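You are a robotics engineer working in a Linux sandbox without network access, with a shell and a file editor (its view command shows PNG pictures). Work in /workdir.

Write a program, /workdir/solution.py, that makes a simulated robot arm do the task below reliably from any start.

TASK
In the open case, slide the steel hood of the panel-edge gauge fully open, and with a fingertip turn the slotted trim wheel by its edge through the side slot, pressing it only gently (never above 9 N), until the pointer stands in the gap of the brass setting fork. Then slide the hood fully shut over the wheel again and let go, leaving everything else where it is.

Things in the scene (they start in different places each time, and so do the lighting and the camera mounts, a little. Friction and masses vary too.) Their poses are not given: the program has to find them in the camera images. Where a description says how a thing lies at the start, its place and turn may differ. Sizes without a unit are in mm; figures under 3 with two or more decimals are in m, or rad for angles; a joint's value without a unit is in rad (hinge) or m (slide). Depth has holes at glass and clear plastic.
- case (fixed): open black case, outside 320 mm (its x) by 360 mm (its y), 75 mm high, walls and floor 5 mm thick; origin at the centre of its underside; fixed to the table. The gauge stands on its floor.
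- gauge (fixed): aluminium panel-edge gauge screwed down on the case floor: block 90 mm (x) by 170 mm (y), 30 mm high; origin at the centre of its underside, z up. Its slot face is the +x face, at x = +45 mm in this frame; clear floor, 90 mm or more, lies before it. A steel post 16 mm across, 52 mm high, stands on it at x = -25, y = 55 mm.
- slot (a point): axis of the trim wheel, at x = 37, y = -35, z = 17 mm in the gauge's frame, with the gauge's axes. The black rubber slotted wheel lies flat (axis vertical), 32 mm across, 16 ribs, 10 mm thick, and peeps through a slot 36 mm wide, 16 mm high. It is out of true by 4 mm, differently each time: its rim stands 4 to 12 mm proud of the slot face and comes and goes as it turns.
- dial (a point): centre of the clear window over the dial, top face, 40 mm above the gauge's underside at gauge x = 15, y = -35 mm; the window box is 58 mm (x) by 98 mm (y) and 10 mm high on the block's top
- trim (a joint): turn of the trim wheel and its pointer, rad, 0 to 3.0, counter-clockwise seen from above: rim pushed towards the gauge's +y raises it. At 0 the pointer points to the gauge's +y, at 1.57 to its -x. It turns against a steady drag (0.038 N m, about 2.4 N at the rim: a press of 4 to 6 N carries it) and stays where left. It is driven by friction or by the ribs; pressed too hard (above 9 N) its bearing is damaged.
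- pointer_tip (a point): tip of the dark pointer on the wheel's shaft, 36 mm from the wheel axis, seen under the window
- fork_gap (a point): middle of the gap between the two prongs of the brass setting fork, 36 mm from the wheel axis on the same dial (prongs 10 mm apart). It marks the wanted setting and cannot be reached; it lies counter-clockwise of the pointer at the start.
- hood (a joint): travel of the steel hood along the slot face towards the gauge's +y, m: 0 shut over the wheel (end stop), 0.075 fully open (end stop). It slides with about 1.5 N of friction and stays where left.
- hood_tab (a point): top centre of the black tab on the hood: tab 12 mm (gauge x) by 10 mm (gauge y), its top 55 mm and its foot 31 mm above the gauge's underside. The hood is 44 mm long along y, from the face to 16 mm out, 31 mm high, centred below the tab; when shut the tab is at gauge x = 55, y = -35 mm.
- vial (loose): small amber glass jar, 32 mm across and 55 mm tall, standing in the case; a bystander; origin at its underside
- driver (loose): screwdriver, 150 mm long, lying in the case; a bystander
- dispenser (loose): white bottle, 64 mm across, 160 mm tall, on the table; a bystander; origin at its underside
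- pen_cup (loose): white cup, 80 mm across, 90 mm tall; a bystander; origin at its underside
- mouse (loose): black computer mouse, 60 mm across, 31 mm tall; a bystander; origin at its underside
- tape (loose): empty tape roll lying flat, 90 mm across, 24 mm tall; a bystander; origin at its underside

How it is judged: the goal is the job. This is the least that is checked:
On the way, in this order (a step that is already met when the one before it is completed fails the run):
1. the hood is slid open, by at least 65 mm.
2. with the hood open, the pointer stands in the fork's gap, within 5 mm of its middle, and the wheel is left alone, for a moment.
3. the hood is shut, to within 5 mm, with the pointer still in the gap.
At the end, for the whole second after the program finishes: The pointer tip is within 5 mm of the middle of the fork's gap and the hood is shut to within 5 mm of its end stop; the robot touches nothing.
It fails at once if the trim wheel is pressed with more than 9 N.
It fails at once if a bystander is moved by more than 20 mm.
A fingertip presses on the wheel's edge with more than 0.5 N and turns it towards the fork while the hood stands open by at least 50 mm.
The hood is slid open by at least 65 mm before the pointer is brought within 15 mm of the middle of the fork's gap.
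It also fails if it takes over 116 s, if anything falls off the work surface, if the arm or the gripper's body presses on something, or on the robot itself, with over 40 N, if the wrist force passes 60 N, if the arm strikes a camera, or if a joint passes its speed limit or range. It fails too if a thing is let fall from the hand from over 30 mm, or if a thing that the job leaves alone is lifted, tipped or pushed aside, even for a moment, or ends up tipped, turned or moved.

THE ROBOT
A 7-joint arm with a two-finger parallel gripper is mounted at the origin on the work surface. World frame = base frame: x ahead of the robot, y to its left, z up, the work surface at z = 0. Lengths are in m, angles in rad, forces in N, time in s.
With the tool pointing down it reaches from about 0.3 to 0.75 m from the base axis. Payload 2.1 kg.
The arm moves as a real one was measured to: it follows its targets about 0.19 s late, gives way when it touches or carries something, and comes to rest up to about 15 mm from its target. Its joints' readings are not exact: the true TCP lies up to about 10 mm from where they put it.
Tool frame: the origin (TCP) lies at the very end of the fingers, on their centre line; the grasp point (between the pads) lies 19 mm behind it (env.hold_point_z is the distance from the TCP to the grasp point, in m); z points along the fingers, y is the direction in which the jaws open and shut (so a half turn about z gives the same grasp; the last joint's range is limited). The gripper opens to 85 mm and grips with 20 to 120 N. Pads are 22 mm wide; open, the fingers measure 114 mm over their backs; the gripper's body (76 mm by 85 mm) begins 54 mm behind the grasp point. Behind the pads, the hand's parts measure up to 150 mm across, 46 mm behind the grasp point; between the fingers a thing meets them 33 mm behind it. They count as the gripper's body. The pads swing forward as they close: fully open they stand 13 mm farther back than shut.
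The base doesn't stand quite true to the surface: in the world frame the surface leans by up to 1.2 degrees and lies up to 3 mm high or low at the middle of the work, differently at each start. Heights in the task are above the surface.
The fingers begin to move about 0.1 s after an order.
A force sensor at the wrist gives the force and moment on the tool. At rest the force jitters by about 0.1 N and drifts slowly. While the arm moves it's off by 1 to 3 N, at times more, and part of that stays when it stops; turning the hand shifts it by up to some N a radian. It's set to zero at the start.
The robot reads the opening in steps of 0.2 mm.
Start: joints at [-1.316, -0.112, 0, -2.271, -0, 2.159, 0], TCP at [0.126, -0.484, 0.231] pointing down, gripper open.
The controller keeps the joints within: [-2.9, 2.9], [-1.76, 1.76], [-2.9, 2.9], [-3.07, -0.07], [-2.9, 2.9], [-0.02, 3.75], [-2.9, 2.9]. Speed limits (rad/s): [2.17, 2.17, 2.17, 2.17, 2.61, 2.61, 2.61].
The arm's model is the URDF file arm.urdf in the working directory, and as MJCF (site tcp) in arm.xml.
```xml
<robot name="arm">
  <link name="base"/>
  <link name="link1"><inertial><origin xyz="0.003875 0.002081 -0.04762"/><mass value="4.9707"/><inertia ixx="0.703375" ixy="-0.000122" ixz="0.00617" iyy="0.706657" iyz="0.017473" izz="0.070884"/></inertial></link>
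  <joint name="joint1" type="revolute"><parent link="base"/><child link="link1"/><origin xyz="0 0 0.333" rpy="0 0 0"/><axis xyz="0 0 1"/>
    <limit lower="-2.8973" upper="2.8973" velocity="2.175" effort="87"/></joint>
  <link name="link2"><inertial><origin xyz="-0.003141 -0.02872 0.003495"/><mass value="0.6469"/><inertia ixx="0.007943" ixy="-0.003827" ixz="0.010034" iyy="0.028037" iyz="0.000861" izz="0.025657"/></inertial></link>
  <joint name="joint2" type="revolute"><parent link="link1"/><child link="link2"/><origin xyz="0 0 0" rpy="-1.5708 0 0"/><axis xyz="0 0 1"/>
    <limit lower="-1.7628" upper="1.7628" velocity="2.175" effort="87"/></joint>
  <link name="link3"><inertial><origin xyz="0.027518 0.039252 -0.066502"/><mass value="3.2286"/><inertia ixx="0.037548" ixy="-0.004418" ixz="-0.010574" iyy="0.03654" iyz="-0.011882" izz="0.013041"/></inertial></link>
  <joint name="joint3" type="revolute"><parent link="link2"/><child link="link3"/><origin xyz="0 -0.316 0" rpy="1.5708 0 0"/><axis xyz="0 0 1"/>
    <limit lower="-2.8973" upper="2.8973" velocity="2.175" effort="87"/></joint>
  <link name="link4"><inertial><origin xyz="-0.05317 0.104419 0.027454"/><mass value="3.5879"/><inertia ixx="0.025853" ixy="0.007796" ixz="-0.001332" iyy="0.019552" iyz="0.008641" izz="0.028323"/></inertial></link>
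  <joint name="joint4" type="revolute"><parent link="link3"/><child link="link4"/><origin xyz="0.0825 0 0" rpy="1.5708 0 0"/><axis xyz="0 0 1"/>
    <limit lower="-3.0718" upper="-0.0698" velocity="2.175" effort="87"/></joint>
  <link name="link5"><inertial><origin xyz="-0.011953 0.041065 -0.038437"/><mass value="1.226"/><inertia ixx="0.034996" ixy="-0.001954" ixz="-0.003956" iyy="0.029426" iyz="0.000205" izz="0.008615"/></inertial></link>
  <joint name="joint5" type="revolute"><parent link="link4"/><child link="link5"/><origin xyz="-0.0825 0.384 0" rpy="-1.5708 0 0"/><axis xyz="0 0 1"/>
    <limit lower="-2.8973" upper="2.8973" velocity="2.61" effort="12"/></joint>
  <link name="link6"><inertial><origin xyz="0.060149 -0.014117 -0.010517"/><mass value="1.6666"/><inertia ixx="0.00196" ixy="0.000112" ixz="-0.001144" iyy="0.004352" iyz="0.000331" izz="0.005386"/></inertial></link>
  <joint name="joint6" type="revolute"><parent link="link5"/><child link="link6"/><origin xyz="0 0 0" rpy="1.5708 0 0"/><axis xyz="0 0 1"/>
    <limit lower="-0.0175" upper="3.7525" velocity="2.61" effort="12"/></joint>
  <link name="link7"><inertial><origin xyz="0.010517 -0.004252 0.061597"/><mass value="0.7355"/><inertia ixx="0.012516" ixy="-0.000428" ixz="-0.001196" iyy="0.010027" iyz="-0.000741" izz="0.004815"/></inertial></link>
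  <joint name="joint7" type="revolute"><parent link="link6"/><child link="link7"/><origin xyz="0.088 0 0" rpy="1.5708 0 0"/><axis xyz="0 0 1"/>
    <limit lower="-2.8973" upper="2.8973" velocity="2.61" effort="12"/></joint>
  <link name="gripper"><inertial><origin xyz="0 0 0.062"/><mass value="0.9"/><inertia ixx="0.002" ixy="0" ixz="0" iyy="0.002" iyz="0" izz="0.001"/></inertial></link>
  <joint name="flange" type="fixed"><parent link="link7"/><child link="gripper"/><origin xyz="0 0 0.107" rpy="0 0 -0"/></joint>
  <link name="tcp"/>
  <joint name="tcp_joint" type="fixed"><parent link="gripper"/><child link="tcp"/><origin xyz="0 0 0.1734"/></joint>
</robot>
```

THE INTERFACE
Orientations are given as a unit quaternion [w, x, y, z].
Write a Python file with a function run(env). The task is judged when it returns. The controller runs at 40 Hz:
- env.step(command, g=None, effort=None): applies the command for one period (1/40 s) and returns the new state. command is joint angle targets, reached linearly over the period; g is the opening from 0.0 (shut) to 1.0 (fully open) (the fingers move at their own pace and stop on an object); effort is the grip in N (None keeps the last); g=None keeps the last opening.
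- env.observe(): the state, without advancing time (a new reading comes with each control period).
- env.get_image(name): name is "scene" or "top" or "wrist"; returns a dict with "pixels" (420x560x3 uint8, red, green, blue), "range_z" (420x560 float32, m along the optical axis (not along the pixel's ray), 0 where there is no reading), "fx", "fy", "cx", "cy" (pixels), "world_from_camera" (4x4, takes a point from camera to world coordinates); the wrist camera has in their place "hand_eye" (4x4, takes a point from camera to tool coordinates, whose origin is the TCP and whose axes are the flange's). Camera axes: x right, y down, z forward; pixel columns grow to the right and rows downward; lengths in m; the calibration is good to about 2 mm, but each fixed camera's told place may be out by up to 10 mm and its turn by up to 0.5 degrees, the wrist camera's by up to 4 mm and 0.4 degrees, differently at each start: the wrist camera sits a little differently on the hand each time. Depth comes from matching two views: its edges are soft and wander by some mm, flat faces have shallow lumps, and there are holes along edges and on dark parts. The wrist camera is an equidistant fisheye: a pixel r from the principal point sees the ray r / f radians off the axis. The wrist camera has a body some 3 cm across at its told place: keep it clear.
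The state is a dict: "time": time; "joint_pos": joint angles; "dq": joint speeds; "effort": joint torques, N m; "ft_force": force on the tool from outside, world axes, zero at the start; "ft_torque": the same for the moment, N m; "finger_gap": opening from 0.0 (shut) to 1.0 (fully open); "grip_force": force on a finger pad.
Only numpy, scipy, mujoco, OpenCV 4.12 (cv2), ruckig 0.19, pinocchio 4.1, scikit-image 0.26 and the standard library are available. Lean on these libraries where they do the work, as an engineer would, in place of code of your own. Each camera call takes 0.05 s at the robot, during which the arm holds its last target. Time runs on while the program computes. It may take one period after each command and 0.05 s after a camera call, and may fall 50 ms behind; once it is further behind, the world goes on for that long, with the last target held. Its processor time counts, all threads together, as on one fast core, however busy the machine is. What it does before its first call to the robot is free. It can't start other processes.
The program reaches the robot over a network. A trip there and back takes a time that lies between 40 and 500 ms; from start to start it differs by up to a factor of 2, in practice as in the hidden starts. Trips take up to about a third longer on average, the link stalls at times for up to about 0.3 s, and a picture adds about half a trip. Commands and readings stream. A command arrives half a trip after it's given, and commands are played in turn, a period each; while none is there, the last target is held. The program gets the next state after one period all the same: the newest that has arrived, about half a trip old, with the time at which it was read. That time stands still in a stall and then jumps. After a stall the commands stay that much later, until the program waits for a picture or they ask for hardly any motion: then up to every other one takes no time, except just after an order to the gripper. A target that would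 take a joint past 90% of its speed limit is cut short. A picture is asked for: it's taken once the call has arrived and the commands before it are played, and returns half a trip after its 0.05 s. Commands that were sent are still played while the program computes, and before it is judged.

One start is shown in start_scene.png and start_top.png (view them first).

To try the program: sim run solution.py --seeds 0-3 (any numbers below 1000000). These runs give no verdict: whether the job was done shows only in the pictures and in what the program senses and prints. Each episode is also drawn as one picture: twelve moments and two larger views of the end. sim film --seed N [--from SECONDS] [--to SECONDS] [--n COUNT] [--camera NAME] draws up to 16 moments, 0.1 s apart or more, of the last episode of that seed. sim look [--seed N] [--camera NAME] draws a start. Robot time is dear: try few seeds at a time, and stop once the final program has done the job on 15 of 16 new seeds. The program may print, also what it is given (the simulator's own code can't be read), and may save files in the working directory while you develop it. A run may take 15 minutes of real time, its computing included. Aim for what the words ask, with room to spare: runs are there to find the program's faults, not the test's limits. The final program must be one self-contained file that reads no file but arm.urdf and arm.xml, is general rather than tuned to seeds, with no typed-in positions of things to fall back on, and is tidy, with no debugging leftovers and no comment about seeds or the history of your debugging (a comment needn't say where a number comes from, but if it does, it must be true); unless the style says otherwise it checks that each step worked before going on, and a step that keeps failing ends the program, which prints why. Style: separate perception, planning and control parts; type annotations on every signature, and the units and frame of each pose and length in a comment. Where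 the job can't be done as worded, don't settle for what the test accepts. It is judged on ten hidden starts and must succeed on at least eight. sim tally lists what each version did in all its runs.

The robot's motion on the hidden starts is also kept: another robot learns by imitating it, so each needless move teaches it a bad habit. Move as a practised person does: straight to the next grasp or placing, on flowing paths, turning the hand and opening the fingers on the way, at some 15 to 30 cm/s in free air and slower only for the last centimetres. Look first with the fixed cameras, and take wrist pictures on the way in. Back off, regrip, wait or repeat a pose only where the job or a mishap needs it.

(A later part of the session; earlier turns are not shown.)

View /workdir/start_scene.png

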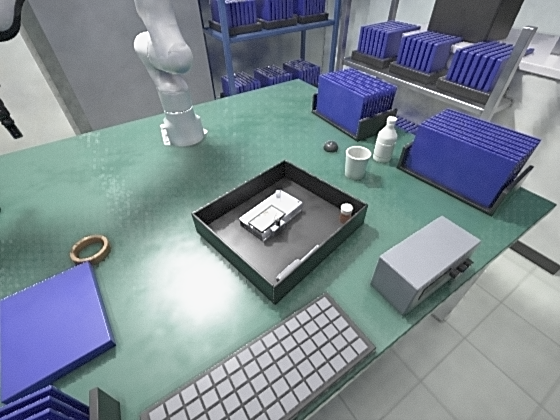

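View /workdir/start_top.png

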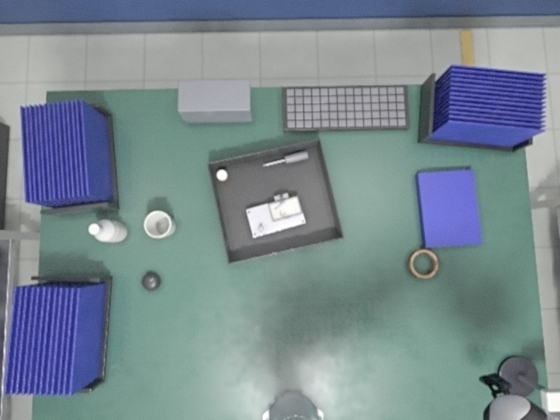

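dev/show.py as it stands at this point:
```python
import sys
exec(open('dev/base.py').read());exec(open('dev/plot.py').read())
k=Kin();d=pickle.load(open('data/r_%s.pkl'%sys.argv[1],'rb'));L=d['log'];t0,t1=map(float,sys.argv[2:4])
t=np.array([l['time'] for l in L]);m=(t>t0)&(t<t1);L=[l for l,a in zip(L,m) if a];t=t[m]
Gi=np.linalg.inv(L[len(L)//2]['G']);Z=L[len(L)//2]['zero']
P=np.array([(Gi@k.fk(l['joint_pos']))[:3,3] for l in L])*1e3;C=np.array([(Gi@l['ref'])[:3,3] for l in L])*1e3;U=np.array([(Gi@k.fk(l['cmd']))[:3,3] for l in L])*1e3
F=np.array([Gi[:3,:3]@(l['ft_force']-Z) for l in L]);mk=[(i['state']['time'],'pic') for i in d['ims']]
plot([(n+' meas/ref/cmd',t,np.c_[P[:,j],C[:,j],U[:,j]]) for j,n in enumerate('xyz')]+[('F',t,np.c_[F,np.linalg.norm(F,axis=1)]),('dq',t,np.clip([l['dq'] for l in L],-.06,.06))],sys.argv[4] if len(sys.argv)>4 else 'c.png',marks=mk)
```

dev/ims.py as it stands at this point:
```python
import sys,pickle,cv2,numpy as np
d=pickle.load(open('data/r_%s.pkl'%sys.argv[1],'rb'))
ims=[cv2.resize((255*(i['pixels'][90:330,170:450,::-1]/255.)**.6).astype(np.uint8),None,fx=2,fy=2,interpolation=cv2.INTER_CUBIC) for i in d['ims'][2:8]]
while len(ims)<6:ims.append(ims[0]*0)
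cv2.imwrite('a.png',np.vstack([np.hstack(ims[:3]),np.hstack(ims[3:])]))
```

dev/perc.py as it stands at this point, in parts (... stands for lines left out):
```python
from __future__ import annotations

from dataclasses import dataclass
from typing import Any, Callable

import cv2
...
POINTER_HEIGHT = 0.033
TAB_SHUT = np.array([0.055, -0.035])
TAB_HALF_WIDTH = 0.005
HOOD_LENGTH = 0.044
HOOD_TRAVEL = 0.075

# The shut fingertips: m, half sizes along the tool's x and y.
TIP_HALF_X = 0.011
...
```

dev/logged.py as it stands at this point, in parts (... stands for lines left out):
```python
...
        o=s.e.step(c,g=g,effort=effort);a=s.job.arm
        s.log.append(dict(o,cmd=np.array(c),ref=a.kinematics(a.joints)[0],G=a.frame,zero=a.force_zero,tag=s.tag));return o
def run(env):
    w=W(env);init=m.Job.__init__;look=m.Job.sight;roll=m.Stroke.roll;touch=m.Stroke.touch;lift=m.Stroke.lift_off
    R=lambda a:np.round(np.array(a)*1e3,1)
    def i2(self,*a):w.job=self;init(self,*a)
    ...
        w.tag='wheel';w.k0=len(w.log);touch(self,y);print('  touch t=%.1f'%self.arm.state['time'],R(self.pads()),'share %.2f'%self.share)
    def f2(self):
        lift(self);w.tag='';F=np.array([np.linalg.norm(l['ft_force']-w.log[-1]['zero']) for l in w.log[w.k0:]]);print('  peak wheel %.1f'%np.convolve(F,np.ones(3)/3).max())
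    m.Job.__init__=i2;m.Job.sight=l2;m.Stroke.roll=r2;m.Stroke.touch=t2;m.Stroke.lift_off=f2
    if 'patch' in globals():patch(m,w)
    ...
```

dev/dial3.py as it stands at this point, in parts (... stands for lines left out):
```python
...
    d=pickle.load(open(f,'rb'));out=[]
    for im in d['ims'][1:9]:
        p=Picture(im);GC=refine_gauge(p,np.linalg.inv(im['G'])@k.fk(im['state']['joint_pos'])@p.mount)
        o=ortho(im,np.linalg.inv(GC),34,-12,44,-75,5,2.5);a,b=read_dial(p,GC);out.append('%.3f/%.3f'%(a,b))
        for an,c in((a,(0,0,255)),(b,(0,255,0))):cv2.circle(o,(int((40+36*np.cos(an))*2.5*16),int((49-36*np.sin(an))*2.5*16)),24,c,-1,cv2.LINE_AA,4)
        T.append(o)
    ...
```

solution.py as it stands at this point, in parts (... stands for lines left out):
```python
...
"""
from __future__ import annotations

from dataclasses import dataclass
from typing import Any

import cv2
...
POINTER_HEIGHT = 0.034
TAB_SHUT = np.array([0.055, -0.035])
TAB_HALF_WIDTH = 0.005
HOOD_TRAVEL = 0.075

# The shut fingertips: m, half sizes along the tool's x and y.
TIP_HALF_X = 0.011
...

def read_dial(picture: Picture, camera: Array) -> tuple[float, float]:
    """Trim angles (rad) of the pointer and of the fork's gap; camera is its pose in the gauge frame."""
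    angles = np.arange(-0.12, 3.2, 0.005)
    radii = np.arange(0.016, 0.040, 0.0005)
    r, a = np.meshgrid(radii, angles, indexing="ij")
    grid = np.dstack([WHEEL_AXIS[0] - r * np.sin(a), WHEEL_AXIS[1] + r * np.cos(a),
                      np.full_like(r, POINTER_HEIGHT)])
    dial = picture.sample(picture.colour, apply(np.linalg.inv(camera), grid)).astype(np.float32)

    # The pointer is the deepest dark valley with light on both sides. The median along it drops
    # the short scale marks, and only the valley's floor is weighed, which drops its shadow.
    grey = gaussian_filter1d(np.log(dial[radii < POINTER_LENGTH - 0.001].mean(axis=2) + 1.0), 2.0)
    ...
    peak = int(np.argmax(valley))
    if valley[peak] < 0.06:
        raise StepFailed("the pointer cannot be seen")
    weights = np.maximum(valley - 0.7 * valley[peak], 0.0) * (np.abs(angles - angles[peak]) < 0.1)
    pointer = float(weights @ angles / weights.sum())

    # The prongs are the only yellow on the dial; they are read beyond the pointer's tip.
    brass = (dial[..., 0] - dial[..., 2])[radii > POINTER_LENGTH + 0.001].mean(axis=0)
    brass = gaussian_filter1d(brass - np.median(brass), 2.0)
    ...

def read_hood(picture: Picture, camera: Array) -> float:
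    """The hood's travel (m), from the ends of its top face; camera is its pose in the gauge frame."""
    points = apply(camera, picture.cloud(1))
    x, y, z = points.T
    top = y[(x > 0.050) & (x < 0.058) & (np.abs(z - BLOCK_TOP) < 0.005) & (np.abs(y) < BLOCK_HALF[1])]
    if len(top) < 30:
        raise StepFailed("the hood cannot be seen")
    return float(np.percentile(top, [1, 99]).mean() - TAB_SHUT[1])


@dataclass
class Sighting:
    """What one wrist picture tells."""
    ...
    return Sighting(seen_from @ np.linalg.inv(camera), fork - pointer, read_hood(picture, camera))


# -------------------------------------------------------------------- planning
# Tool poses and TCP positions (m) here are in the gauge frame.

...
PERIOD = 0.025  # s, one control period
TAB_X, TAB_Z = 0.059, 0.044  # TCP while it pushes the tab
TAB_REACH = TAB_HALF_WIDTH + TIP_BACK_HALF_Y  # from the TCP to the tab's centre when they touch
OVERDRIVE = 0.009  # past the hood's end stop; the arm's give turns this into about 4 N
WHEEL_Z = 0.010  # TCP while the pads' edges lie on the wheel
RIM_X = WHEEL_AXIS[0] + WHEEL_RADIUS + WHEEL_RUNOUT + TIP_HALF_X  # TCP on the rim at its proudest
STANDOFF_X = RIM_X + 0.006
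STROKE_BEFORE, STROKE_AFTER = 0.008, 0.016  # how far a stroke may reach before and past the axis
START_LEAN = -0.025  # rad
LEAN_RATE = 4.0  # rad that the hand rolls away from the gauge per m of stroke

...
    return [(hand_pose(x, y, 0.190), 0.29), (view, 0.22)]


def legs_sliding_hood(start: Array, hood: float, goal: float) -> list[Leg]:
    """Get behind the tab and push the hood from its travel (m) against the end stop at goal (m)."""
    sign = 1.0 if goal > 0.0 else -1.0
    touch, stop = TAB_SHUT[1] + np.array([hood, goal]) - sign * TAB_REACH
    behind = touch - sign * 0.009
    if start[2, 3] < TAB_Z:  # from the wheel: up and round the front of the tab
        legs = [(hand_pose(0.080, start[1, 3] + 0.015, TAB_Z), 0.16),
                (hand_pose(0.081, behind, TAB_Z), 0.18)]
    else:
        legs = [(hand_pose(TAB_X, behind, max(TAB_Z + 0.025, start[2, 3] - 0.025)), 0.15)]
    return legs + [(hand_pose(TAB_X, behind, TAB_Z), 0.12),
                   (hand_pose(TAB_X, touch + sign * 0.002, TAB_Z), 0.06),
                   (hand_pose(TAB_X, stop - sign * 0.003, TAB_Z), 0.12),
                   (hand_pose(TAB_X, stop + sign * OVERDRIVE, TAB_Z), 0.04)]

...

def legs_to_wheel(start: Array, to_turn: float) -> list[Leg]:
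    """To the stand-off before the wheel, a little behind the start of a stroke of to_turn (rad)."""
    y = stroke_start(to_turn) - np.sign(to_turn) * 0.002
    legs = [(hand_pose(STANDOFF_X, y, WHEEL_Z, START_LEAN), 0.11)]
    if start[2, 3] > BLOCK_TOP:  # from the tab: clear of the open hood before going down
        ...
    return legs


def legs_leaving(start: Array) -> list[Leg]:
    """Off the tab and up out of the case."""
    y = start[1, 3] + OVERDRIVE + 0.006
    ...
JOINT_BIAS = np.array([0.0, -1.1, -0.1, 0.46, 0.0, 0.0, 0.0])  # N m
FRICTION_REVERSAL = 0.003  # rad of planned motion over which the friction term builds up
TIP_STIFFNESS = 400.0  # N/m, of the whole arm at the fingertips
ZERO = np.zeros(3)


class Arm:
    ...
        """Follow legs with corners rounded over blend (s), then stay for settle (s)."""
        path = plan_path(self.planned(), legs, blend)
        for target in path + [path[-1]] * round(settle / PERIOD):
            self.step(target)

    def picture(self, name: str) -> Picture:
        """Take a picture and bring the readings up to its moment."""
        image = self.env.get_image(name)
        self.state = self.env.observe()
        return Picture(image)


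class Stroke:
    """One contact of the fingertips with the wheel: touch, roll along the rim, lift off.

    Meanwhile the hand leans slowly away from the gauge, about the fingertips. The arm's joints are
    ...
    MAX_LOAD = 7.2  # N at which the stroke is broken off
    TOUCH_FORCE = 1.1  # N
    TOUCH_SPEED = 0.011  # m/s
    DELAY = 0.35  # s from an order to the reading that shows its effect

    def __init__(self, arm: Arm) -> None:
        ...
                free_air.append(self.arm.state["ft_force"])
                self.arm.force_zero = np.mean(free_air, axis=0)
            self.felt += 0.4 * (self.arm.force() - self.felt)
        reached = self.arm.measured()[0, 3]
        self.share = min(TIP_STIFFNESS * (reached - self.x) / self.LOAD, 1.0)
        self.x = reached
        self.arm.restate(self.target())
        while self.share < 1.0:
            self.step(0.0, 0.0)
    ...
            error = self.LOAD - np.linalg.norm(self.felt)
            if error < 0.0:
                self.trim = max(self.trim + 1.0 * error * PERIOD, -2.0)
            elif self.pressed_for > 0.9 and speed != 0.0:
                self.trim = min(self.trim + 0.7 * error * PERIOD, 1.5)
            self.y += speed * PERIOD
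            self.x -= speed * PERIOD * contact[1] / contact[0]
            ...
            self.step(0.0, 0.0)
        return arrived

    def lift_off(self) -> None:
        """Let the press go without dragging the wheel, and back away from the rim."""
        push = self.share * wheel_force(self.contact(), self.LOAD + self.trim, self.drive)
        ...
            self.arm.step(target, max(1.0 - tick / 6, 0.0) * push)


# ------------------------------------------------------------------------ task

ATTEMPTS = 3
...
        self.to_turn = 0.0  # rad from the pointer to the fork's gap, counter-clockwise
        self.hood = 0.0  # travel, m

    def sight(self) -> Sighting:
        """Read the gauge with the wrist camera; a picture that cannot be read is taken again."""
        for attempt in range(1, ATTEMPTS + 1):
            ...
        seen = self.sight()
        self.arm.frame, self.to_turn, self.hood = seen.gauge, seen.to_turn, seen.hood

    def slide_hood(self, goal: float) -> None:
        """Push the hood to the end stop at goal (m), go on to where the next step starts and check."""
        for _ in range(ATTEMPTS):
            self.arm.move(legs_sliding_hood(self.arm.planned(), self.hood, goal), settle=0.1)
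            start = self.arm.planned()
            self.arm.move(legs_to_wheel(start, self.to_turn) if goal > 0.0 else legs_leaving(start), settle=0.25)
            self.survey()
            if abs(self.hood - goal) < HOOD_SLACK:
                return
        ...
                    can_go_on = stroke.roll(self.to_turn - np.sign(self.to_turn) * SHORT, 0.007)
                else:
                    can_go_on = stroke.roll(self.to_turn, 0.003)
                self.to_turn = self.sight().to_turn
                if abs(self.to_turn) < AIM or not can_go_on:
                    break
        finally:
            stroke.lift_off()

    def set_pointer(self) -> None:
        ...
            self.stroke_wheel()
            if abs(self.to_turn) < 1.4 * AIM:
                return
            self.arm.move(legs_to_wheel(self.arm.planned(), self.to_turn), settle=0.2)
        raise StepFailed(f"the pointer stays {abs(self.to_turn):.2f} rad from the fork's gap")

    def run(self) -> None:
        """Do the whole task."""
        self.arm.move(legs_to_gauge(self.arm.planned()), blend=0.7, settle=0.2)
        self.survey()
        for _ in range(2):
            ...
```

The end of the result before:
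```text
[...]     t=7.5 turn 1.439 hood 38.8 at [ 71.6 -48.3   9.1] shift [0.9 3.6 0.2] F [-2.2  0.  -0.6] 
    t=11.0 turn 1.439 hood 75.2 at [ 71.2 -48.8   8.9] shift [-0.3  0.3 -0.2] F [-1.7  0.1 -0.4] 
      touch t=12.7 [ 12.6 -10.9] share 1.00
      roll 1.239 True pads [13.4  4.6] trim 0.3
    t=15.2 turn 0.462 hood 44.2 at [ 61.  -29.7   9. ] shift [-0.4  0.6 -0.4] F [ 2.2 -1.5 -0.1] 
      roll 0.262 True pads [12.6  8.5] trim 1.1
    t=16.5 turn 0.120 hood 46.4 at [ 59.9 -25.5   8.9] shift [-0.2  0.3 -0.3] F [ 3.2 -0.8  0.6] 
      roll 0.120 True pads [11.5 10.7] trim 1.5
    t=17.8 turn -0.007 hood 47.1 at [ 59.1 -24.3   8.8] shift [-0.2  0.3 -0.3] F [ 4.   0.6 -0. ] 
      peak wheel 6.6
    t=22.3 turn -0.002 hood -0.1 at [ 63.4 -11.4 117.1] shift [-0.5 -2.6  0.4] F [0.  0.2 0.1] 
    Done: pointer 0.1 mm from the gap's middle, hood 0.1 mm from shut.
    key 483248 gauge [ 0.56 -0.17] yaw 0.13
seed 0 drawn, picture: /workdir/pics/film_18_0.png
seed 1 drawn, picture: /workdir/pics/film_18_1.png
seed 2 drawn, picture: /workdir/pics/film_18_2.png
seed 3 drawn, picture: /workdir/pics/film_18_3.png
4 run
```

```bash
cd /workdir; python dev/show.py 483248 3 23 b.png; python dev/show.py 500223 8 17; python dev/ims.py 483248
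```

View /workdir/b.png

View /workdir/c.png

View /workdir/a.png

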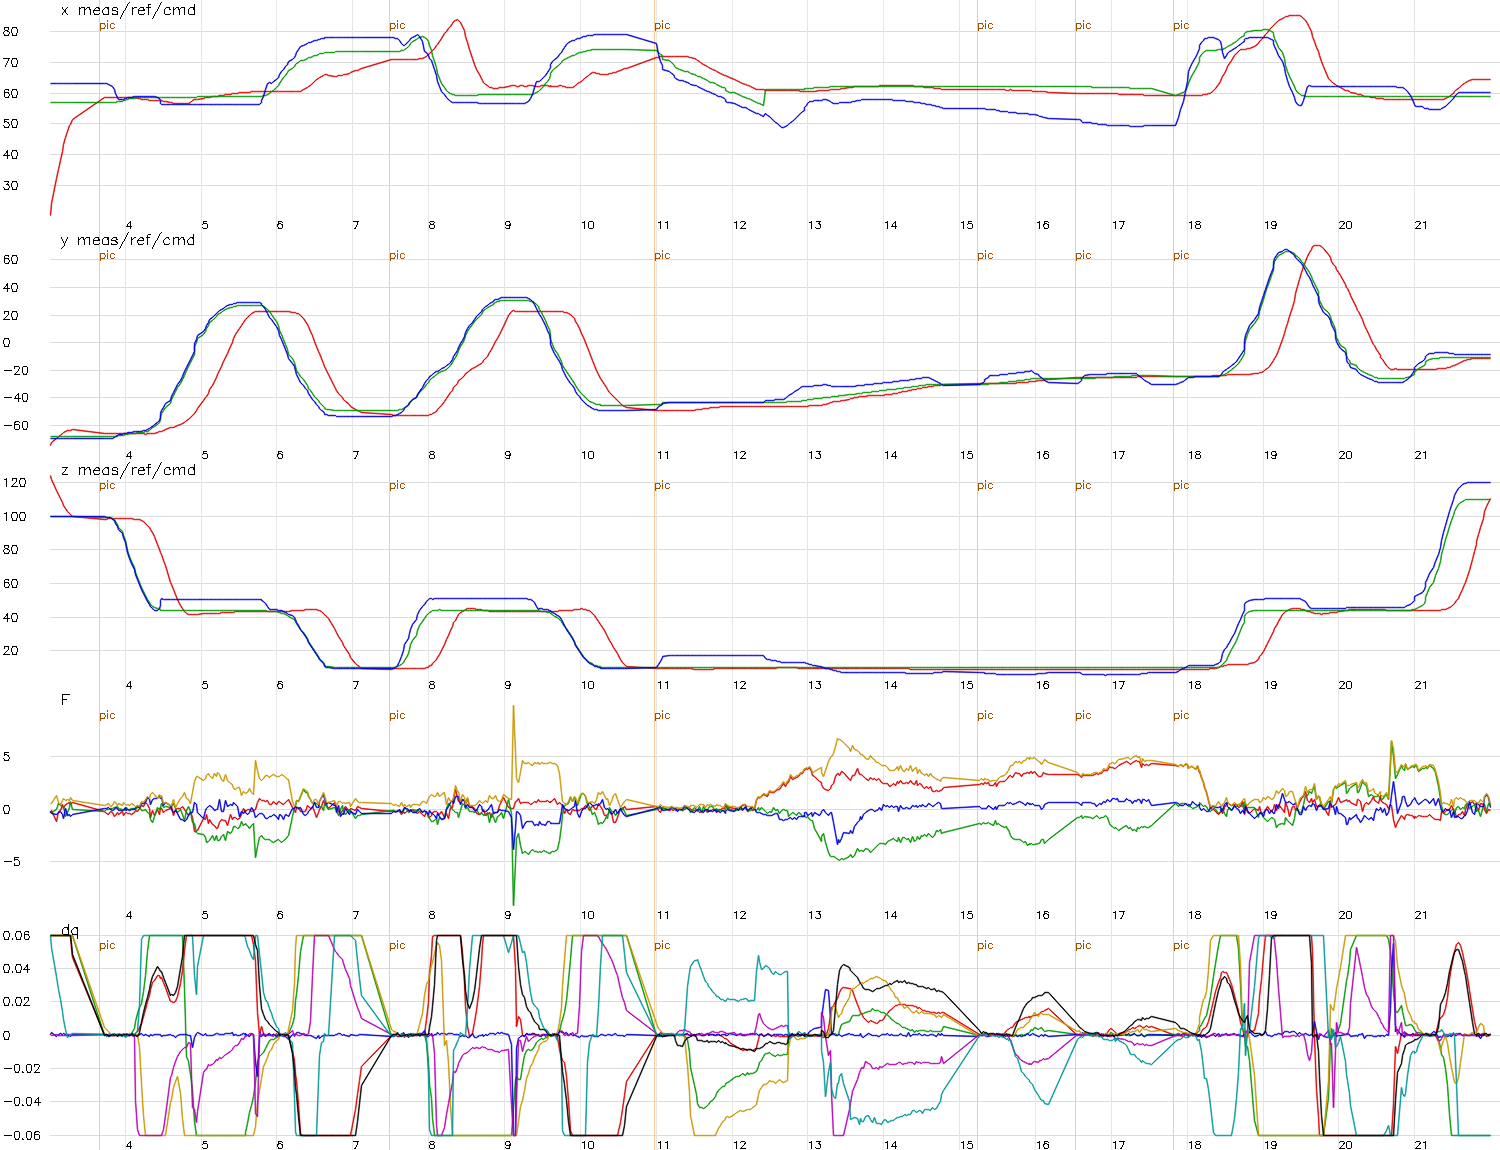

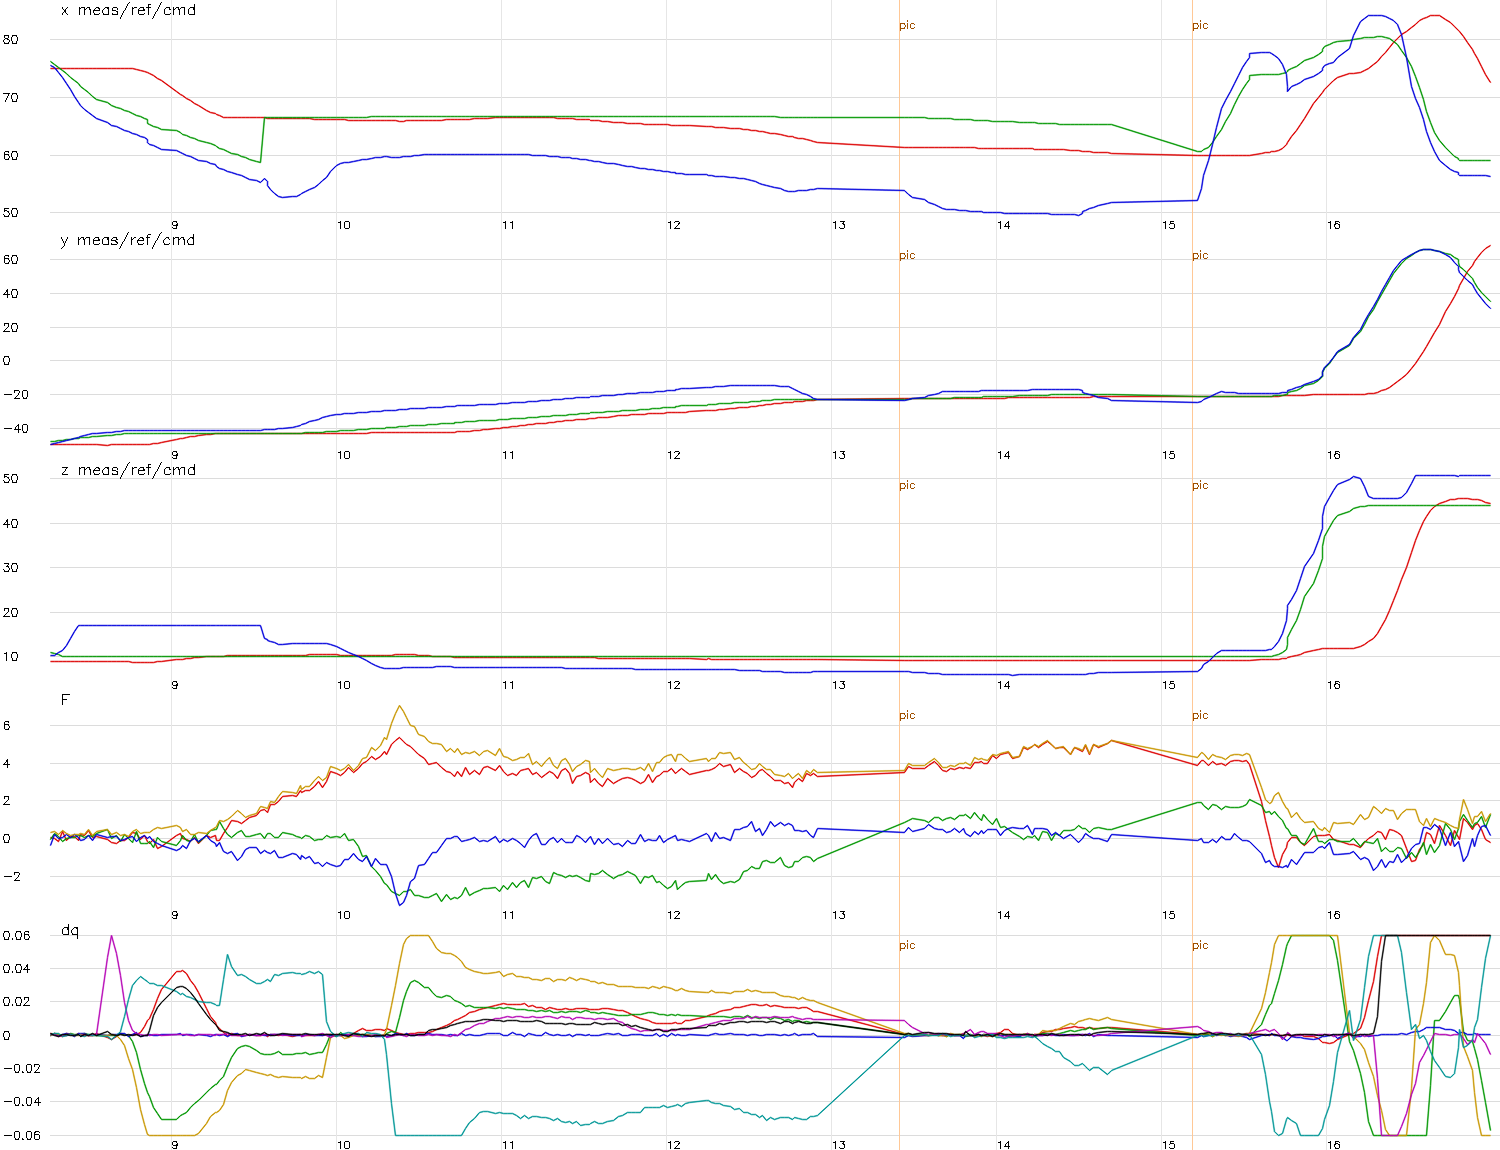

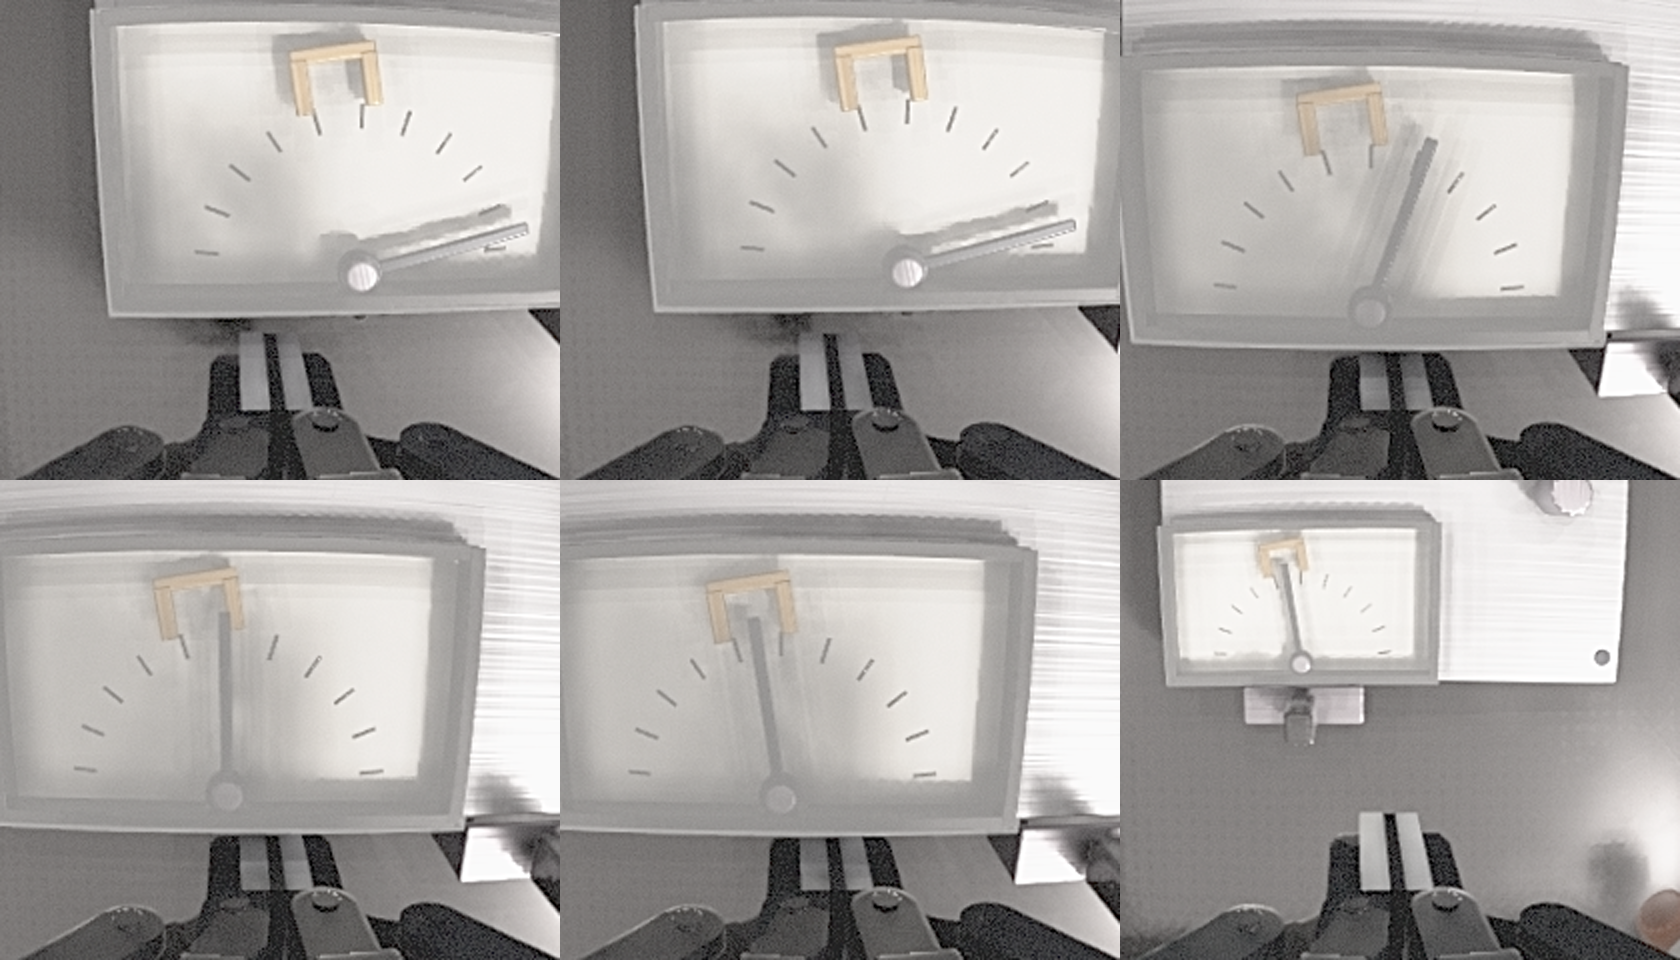

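```bash
cd /workdir; python - <<'E'
exec(open('dev/ed.py').read())
between("    # The pointer is the deepest","    # The prongs",'''    # The pointer is a dark valley that runs straight out from the axis. The scale marks and its own
    # shadow cover only part of any such line, so a low percentile along the line drops them.
    grey = gaussian_filter1d(np.log(dial[radii < POINTER_LENGTH - 0.001].mean(axis=2) + 1.0), 2.0)
    valleys = black_tophat(np.pad(grey, ((0, 0), (100, 100)), mode="edge"), (1, 91))[:, 100:-100]
    valley = np.percentile(valleys, 25, axis=0)
    peak = int(np.argmax(valley))
    if valley[peak] < 0.05:
        raise StepFailed("the pointer cannot be seen")
    weights = np.maximum(valley - 0.7 * valley[peak], 0.0) * (np.abs(angles - angles[peak]) < 0.1)
    pointer = float(weights @ angles / weights.sum())

''')
rep("np.arange(-0.12, 3.2, 0.005)","np.arange(-0.2, 3.3, 0.005)")
rep("np.arange(0.016, 0.040, 0.0005)","np.arange(0.012, 0.040, 0.0005)")
between("    points = apply(camera, picture.cloud(1))\n    x, y, z = points.T\n    top","@dataclass",'''    x, y, z = apply(camera, picture.cloud(1)).T
    top = y[(x > 0.049) & (x < 0.058) & (np.abs(z - BLOCK_TOP) < 0.004)] - TAB_SHUT[1]
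    travels = np.arange(0.0, HOOD_TRAVEL + 0.001, 0.005)
    on_hood = max((top[np.abs(top - travel) < HOOD_LENGTH / 2 + 0.005] for travel in travels), key=len)
    if len(on_hood) < 30 or np.ptp(on_hood) < HOOD_LENGTH - 0.012:
        raise StepFailed("the hood cannot be seen")
    return float(np.percentile(on_hood, [1, 99]).mean())


''')
rep("HOOD_TRAVEL = 0.075\n","HOOD_LENGTH = 0.044\nHOOD_TRAVEL = 0.075\n")
between("@dataclass","# -------------------------------------------------------------------- planning","")
rep("from dataclasses import dataclass\n","")
rep("from typing import Any","from typing import Any, Callable")
rep("OVERDRIVE = 0.009","OVERDRIVE = 0.011")
rep("START_LEAN = -0.025","START_LEAN = -0.01")
rep('''        legs = [(hand_pose(0.080, start[1, 3] + 0.015, TAB_Z), 0.16),
                (hand_pose(0.081, behind, TAB_Z), 0.18)]''','''        legs = [leg_off_wheel(start), (hand_pose(0.079, start[1, 3] + 0.012, TAB_Z), 0.16),
                (hand_pose(0.080, behind, TAB_Z), 0.18)]''')
rep("stop - sign * 0.003","stop - sign * 0.004")
rep("def legs_sliding_hood(",'''def leg_off_wheel(start: Array) -> Leg:
    """Straight back from the rim, so that the wheel is not dragged."""
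    return pose(start[:3, :3], np.array([max(STANDOFF_X, start[0, 3] + 0.006), *start[1:3, 3]])), 0.05


def legs_sliding_hood(''')
between("    y = stroke_start(to_turn) - np.sign","def legs_leaving",'''    y = stroke_start(to_turn) - np.sign(to_turn) * 0.003
    if start[2, 3] > BLOCK_TOP:  # from the tab: clear of the open hood before going down
        first = hand_pose(0.071, WHEEL_AXIS[1] + 0.022, TAB_Z - 0.003), 0.16
    else:
        first = leg_off_wheel(start)
    return [first, (hand_pose(STANDOFF_X, y, WHEEL_Z, START_LEAN), 0.11)]


''')
rep("ZERO = np.zeros(3)\n","COLLISION_FORCE = 25.0  # N\nZERO = np.zeros(3)\n")
rep('''            self.step(target)

    def picture''','''            self.step(target)
            if np.linalg.norm(self.force()) > COLLISION_FORCE:
                self.step(self.measured())
                raise StepFailed("the hand ran into something")

    def picture''')
rep('''        reached = self.arm.measured()[0, 3]
        self.share = min(TIP_STIFFNESS * (reached - self.x) / self.LOAD, 1.0)
        self.x = reached
''','''        # Hand the press over from the arm's spring to the force term, keeping the lean it has caused.
        reached = self.arm.measured()
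        self.share = min(TIP_STIFFNESS * (reached[0, 3] - self.x) / self.LOAD, 1.0)
        self.x, self.lean = reached[0, 3], float(np.arcsin(-reached[0, 2])) - 0.01
''')
rep("elif self.pressed_for > 0.9 and speed != 0.0:\n                self.trim = min(self.trim + 0.7 * error","elif self.pressed_for > 0.6 and speed != 0.0:\n                self.trim = min(self.trim + 0.9 * error")
rep("DELAY = 0.35","DELAY = 0.42")
between("    def lift_off(","# ------------------------------------------------------------------------ task",'''    def release(self) -> None:
        """Let the press go where the fingertips stand."""
        push = self.share * wheel_force(self.contact(), self.LOAD + self.trim, self.drive)
        self.x, self.y = self.arm.measured()[:2, 3]
        self.arm.restate(self.target())
        for share in np.linspace(0.75, 0.0, 4):
            self.arm.step(self.target(), share * push)


''')
rep("touch, roll along the rim, lift off.","touch, roll along the rim, release.")
rep("stroke.lift_off()","stroke.release()")
between("    def sight(self)","    def slide_hood",'''    def look(self, read: Callable[[Picture, Array, Array], None]) -> None:
        """Take a wrist picture, again if it cannot be read, and hand it to read.

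        read also gets the camera's pose in the gauge frame and in the world frame.
        """
        for _ in range(ATTEMPTS):
            picture = self.arm.picture("wrist")
            try:
                if self.mount_error is None:
                    self.mount_error = find_fingertips(picture)
                guess = self.arm.measured() @ pose(np.eye(3), -self.mount_error) @ picture.mount
                return read(picture, refine_gauge(picture, guess), self.arm.frame @ guess)
            except StepFailed as reason:
                failure = reason
        raise failure

''')
between("    def look(self, read","    def slide_hood",'''    def look(self, hand_clear: bool) -> None:
        """Read the dial with the wrist camera; with the hand clear, also the hood and the gauge's pose.

        A picture that cannot be read is taken again.
        """
        for attempt in range(1, ATTEMPTS + 1):
            picture = self.arm.picture("wrist")
            try:
                if self.mount_error is None:
                    self.mount_error = find_fingertips(picture)
                guess = self.arm.measured() @ pose(np.eye(3), -self.mount_error) @ picture.mount
                camera = refine_gauge(picture, guess)
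                pointer, fork = read_dial(picture, camera)
                self.to_turn = fork - pointer
                if hand_clear:
                    self.hood = read_hood(picture, camera)
                    self.arm.frame = self.arm.frame @ guess @ np.linalg.inv(camera)
                return
            except StepFailed:
                if attempt == ATTEMPTS:
                    raise

''')
rep("from typing import Any, Callable","from typing import Any")
s=s.replace("self.survey()","self.look(hand_clear=True)").replace("self.to_turn = self.sight().to_turn","self.look(hand_clear=False)")
rep("self.hood, goal), settle=0.1)","self.hood, goal))")
rep("self.to_turn), settle=0.2)","self.to_turn), blend=0.3, settle=0.1)")
save()
d=s.replace("    weights = np.maximum(valley","    print('[%.2f %.2f]'%(valley[peak],valley[np.abs(angles-angles[peak])>.09].max()),end='')\n    weights = np.maximum(valley")
open('dev/sold.py','w').write(d)
l=open('dev/logged.py').read()
i=l.index("    def l2(");j=l.index("    def r2(")
l=l[:i]+'''    def l2(self,hand_clear):
        old=self.arm.frame;n=len(w.ims);look(self,hand_clear);p=np.array([.05,-.035,.02]);w.ims[-1]['mount']=self.mount_error
        print('t=%.1f turn %.3f'%(self.arm.state['time'],self.to_turn),*(('hood %.1f'%(self.hood*1e3),'at',R(self.arm.measured()[:3,3]),'shift',R(m.apply(np.linalg.inv(old)@self.arm.frame,p)-p)) if hand_clear else('F',np.round(self.arm.force(),1))),R(self.mount_error) if n==1 else'','RETAKEN'*(len(w.ims)-n-1))
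'''+l[j:]
l=l.replace("m.Job.sight","m.Job.look").replace("lift_off","release")
open('dev/logged.py','w').write(l)
E
sed -i "s|out.append('%.3f/%.3f'%(a,b))|out.append('%.3f/%.3f/%.1f'%(a,b,read_hood(p,GC)*1e3))|" dev/dial3.py
python dev/dial3.py data/r_* data/old/r_*
```

View /workdir/a.png

```text
[0.17 0.05][0.35 0.23][0.31 0.26][0.31 0.06][0.34 0.08][0.32 0.04][0.66 0.28]0.275/1.720/0.4 0.282/1.715/75.3 0.282/1.715/74.6 1.256/1.718/74.5 1.594/1.715/74.1 1.721/1.715/74.4 1.726/1.725/-0.1
[0.56 0.28][0.58 0.21][0.63 0.28][0.62 0.25][0.70 0.29]0.364/1.613/1.3 0.381/1.603/75.4 1.481/1.608/75.4 1.643/1.605/75.4 1.649/1.613/-0.5
[0.29 0.02][0.34 0.08][0.48 0.36][0.50 0.36][0.47 0.09]0.111/1.573/0.3 0.095/1.563/75.2 1.475/1.568/74.7 1.600/1.573/74.8 1.591/1.568/-0.4
[0.69 0.24][0.62 0.48][0.62 0.40][0.61 0.34][0.70 0.30]0.578/1.518/1.3 0.576/1.513/74.1 1.205/1.518/74.5 1.533/1.518/74.6 1.538/1.525/-0.3
[0.16 0.05][0.32 0.10][0.34 0.09][0.28 0.02][0.14 0.07][0.14 0.01][0.17 0.03][0.15 0.02]0.271/1.720/0.6 0.256/1.720/75.2 0.891/1.715/74.6 2.052/1.713/75.2 2.867/1.708/75.2 3.001/1.713/74.7 2.991/1.708/74.4 3.004/1.713/74.7
[0.56 0.23][0.57 0.23][0.62 0.27][0.54 0.22][0.42 0.05][0.21 0.05][0.19 0.04][0.21 0.04]0.366/1.610/1.0 0.370/1.608/74.8 1.150/1.600/75.2 1.453/1.605/75.4 2.240/1.603/75.8 3.001/1.608/75.4 2.983/1.603/75.5 2.999/1.608/75.0
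[0.34 0.06][0.31 0.28][0.47 0.21][0.48 0.37][0.48 0.34][0.50 0.44][0.50 0.33][0.46 0.10]0.117/1.573/0.1 0.080/1.563/74.7 0.581/1.565/75.1 1.415/1.565/75.2 1.693/1.568/75.0 1.508/1.568/74.9 1.597/1.570/75.1 1.598/1.570/19.1
[0.72 0.21][0.64 0.42][0.63 0.37][0.65 0.36][0.63 0.31][0.63 0.30][0.63 0.26][0.66 0.25]0.578/1.518/1.5 0.576/1.513/74.9 1.144/1.515/74.9 1.304/1.518/74.2 1.565/1.518/74.2 1.531/1.518/74.5 1.539/1.528/18.5 1.540/1.530/0.0
```

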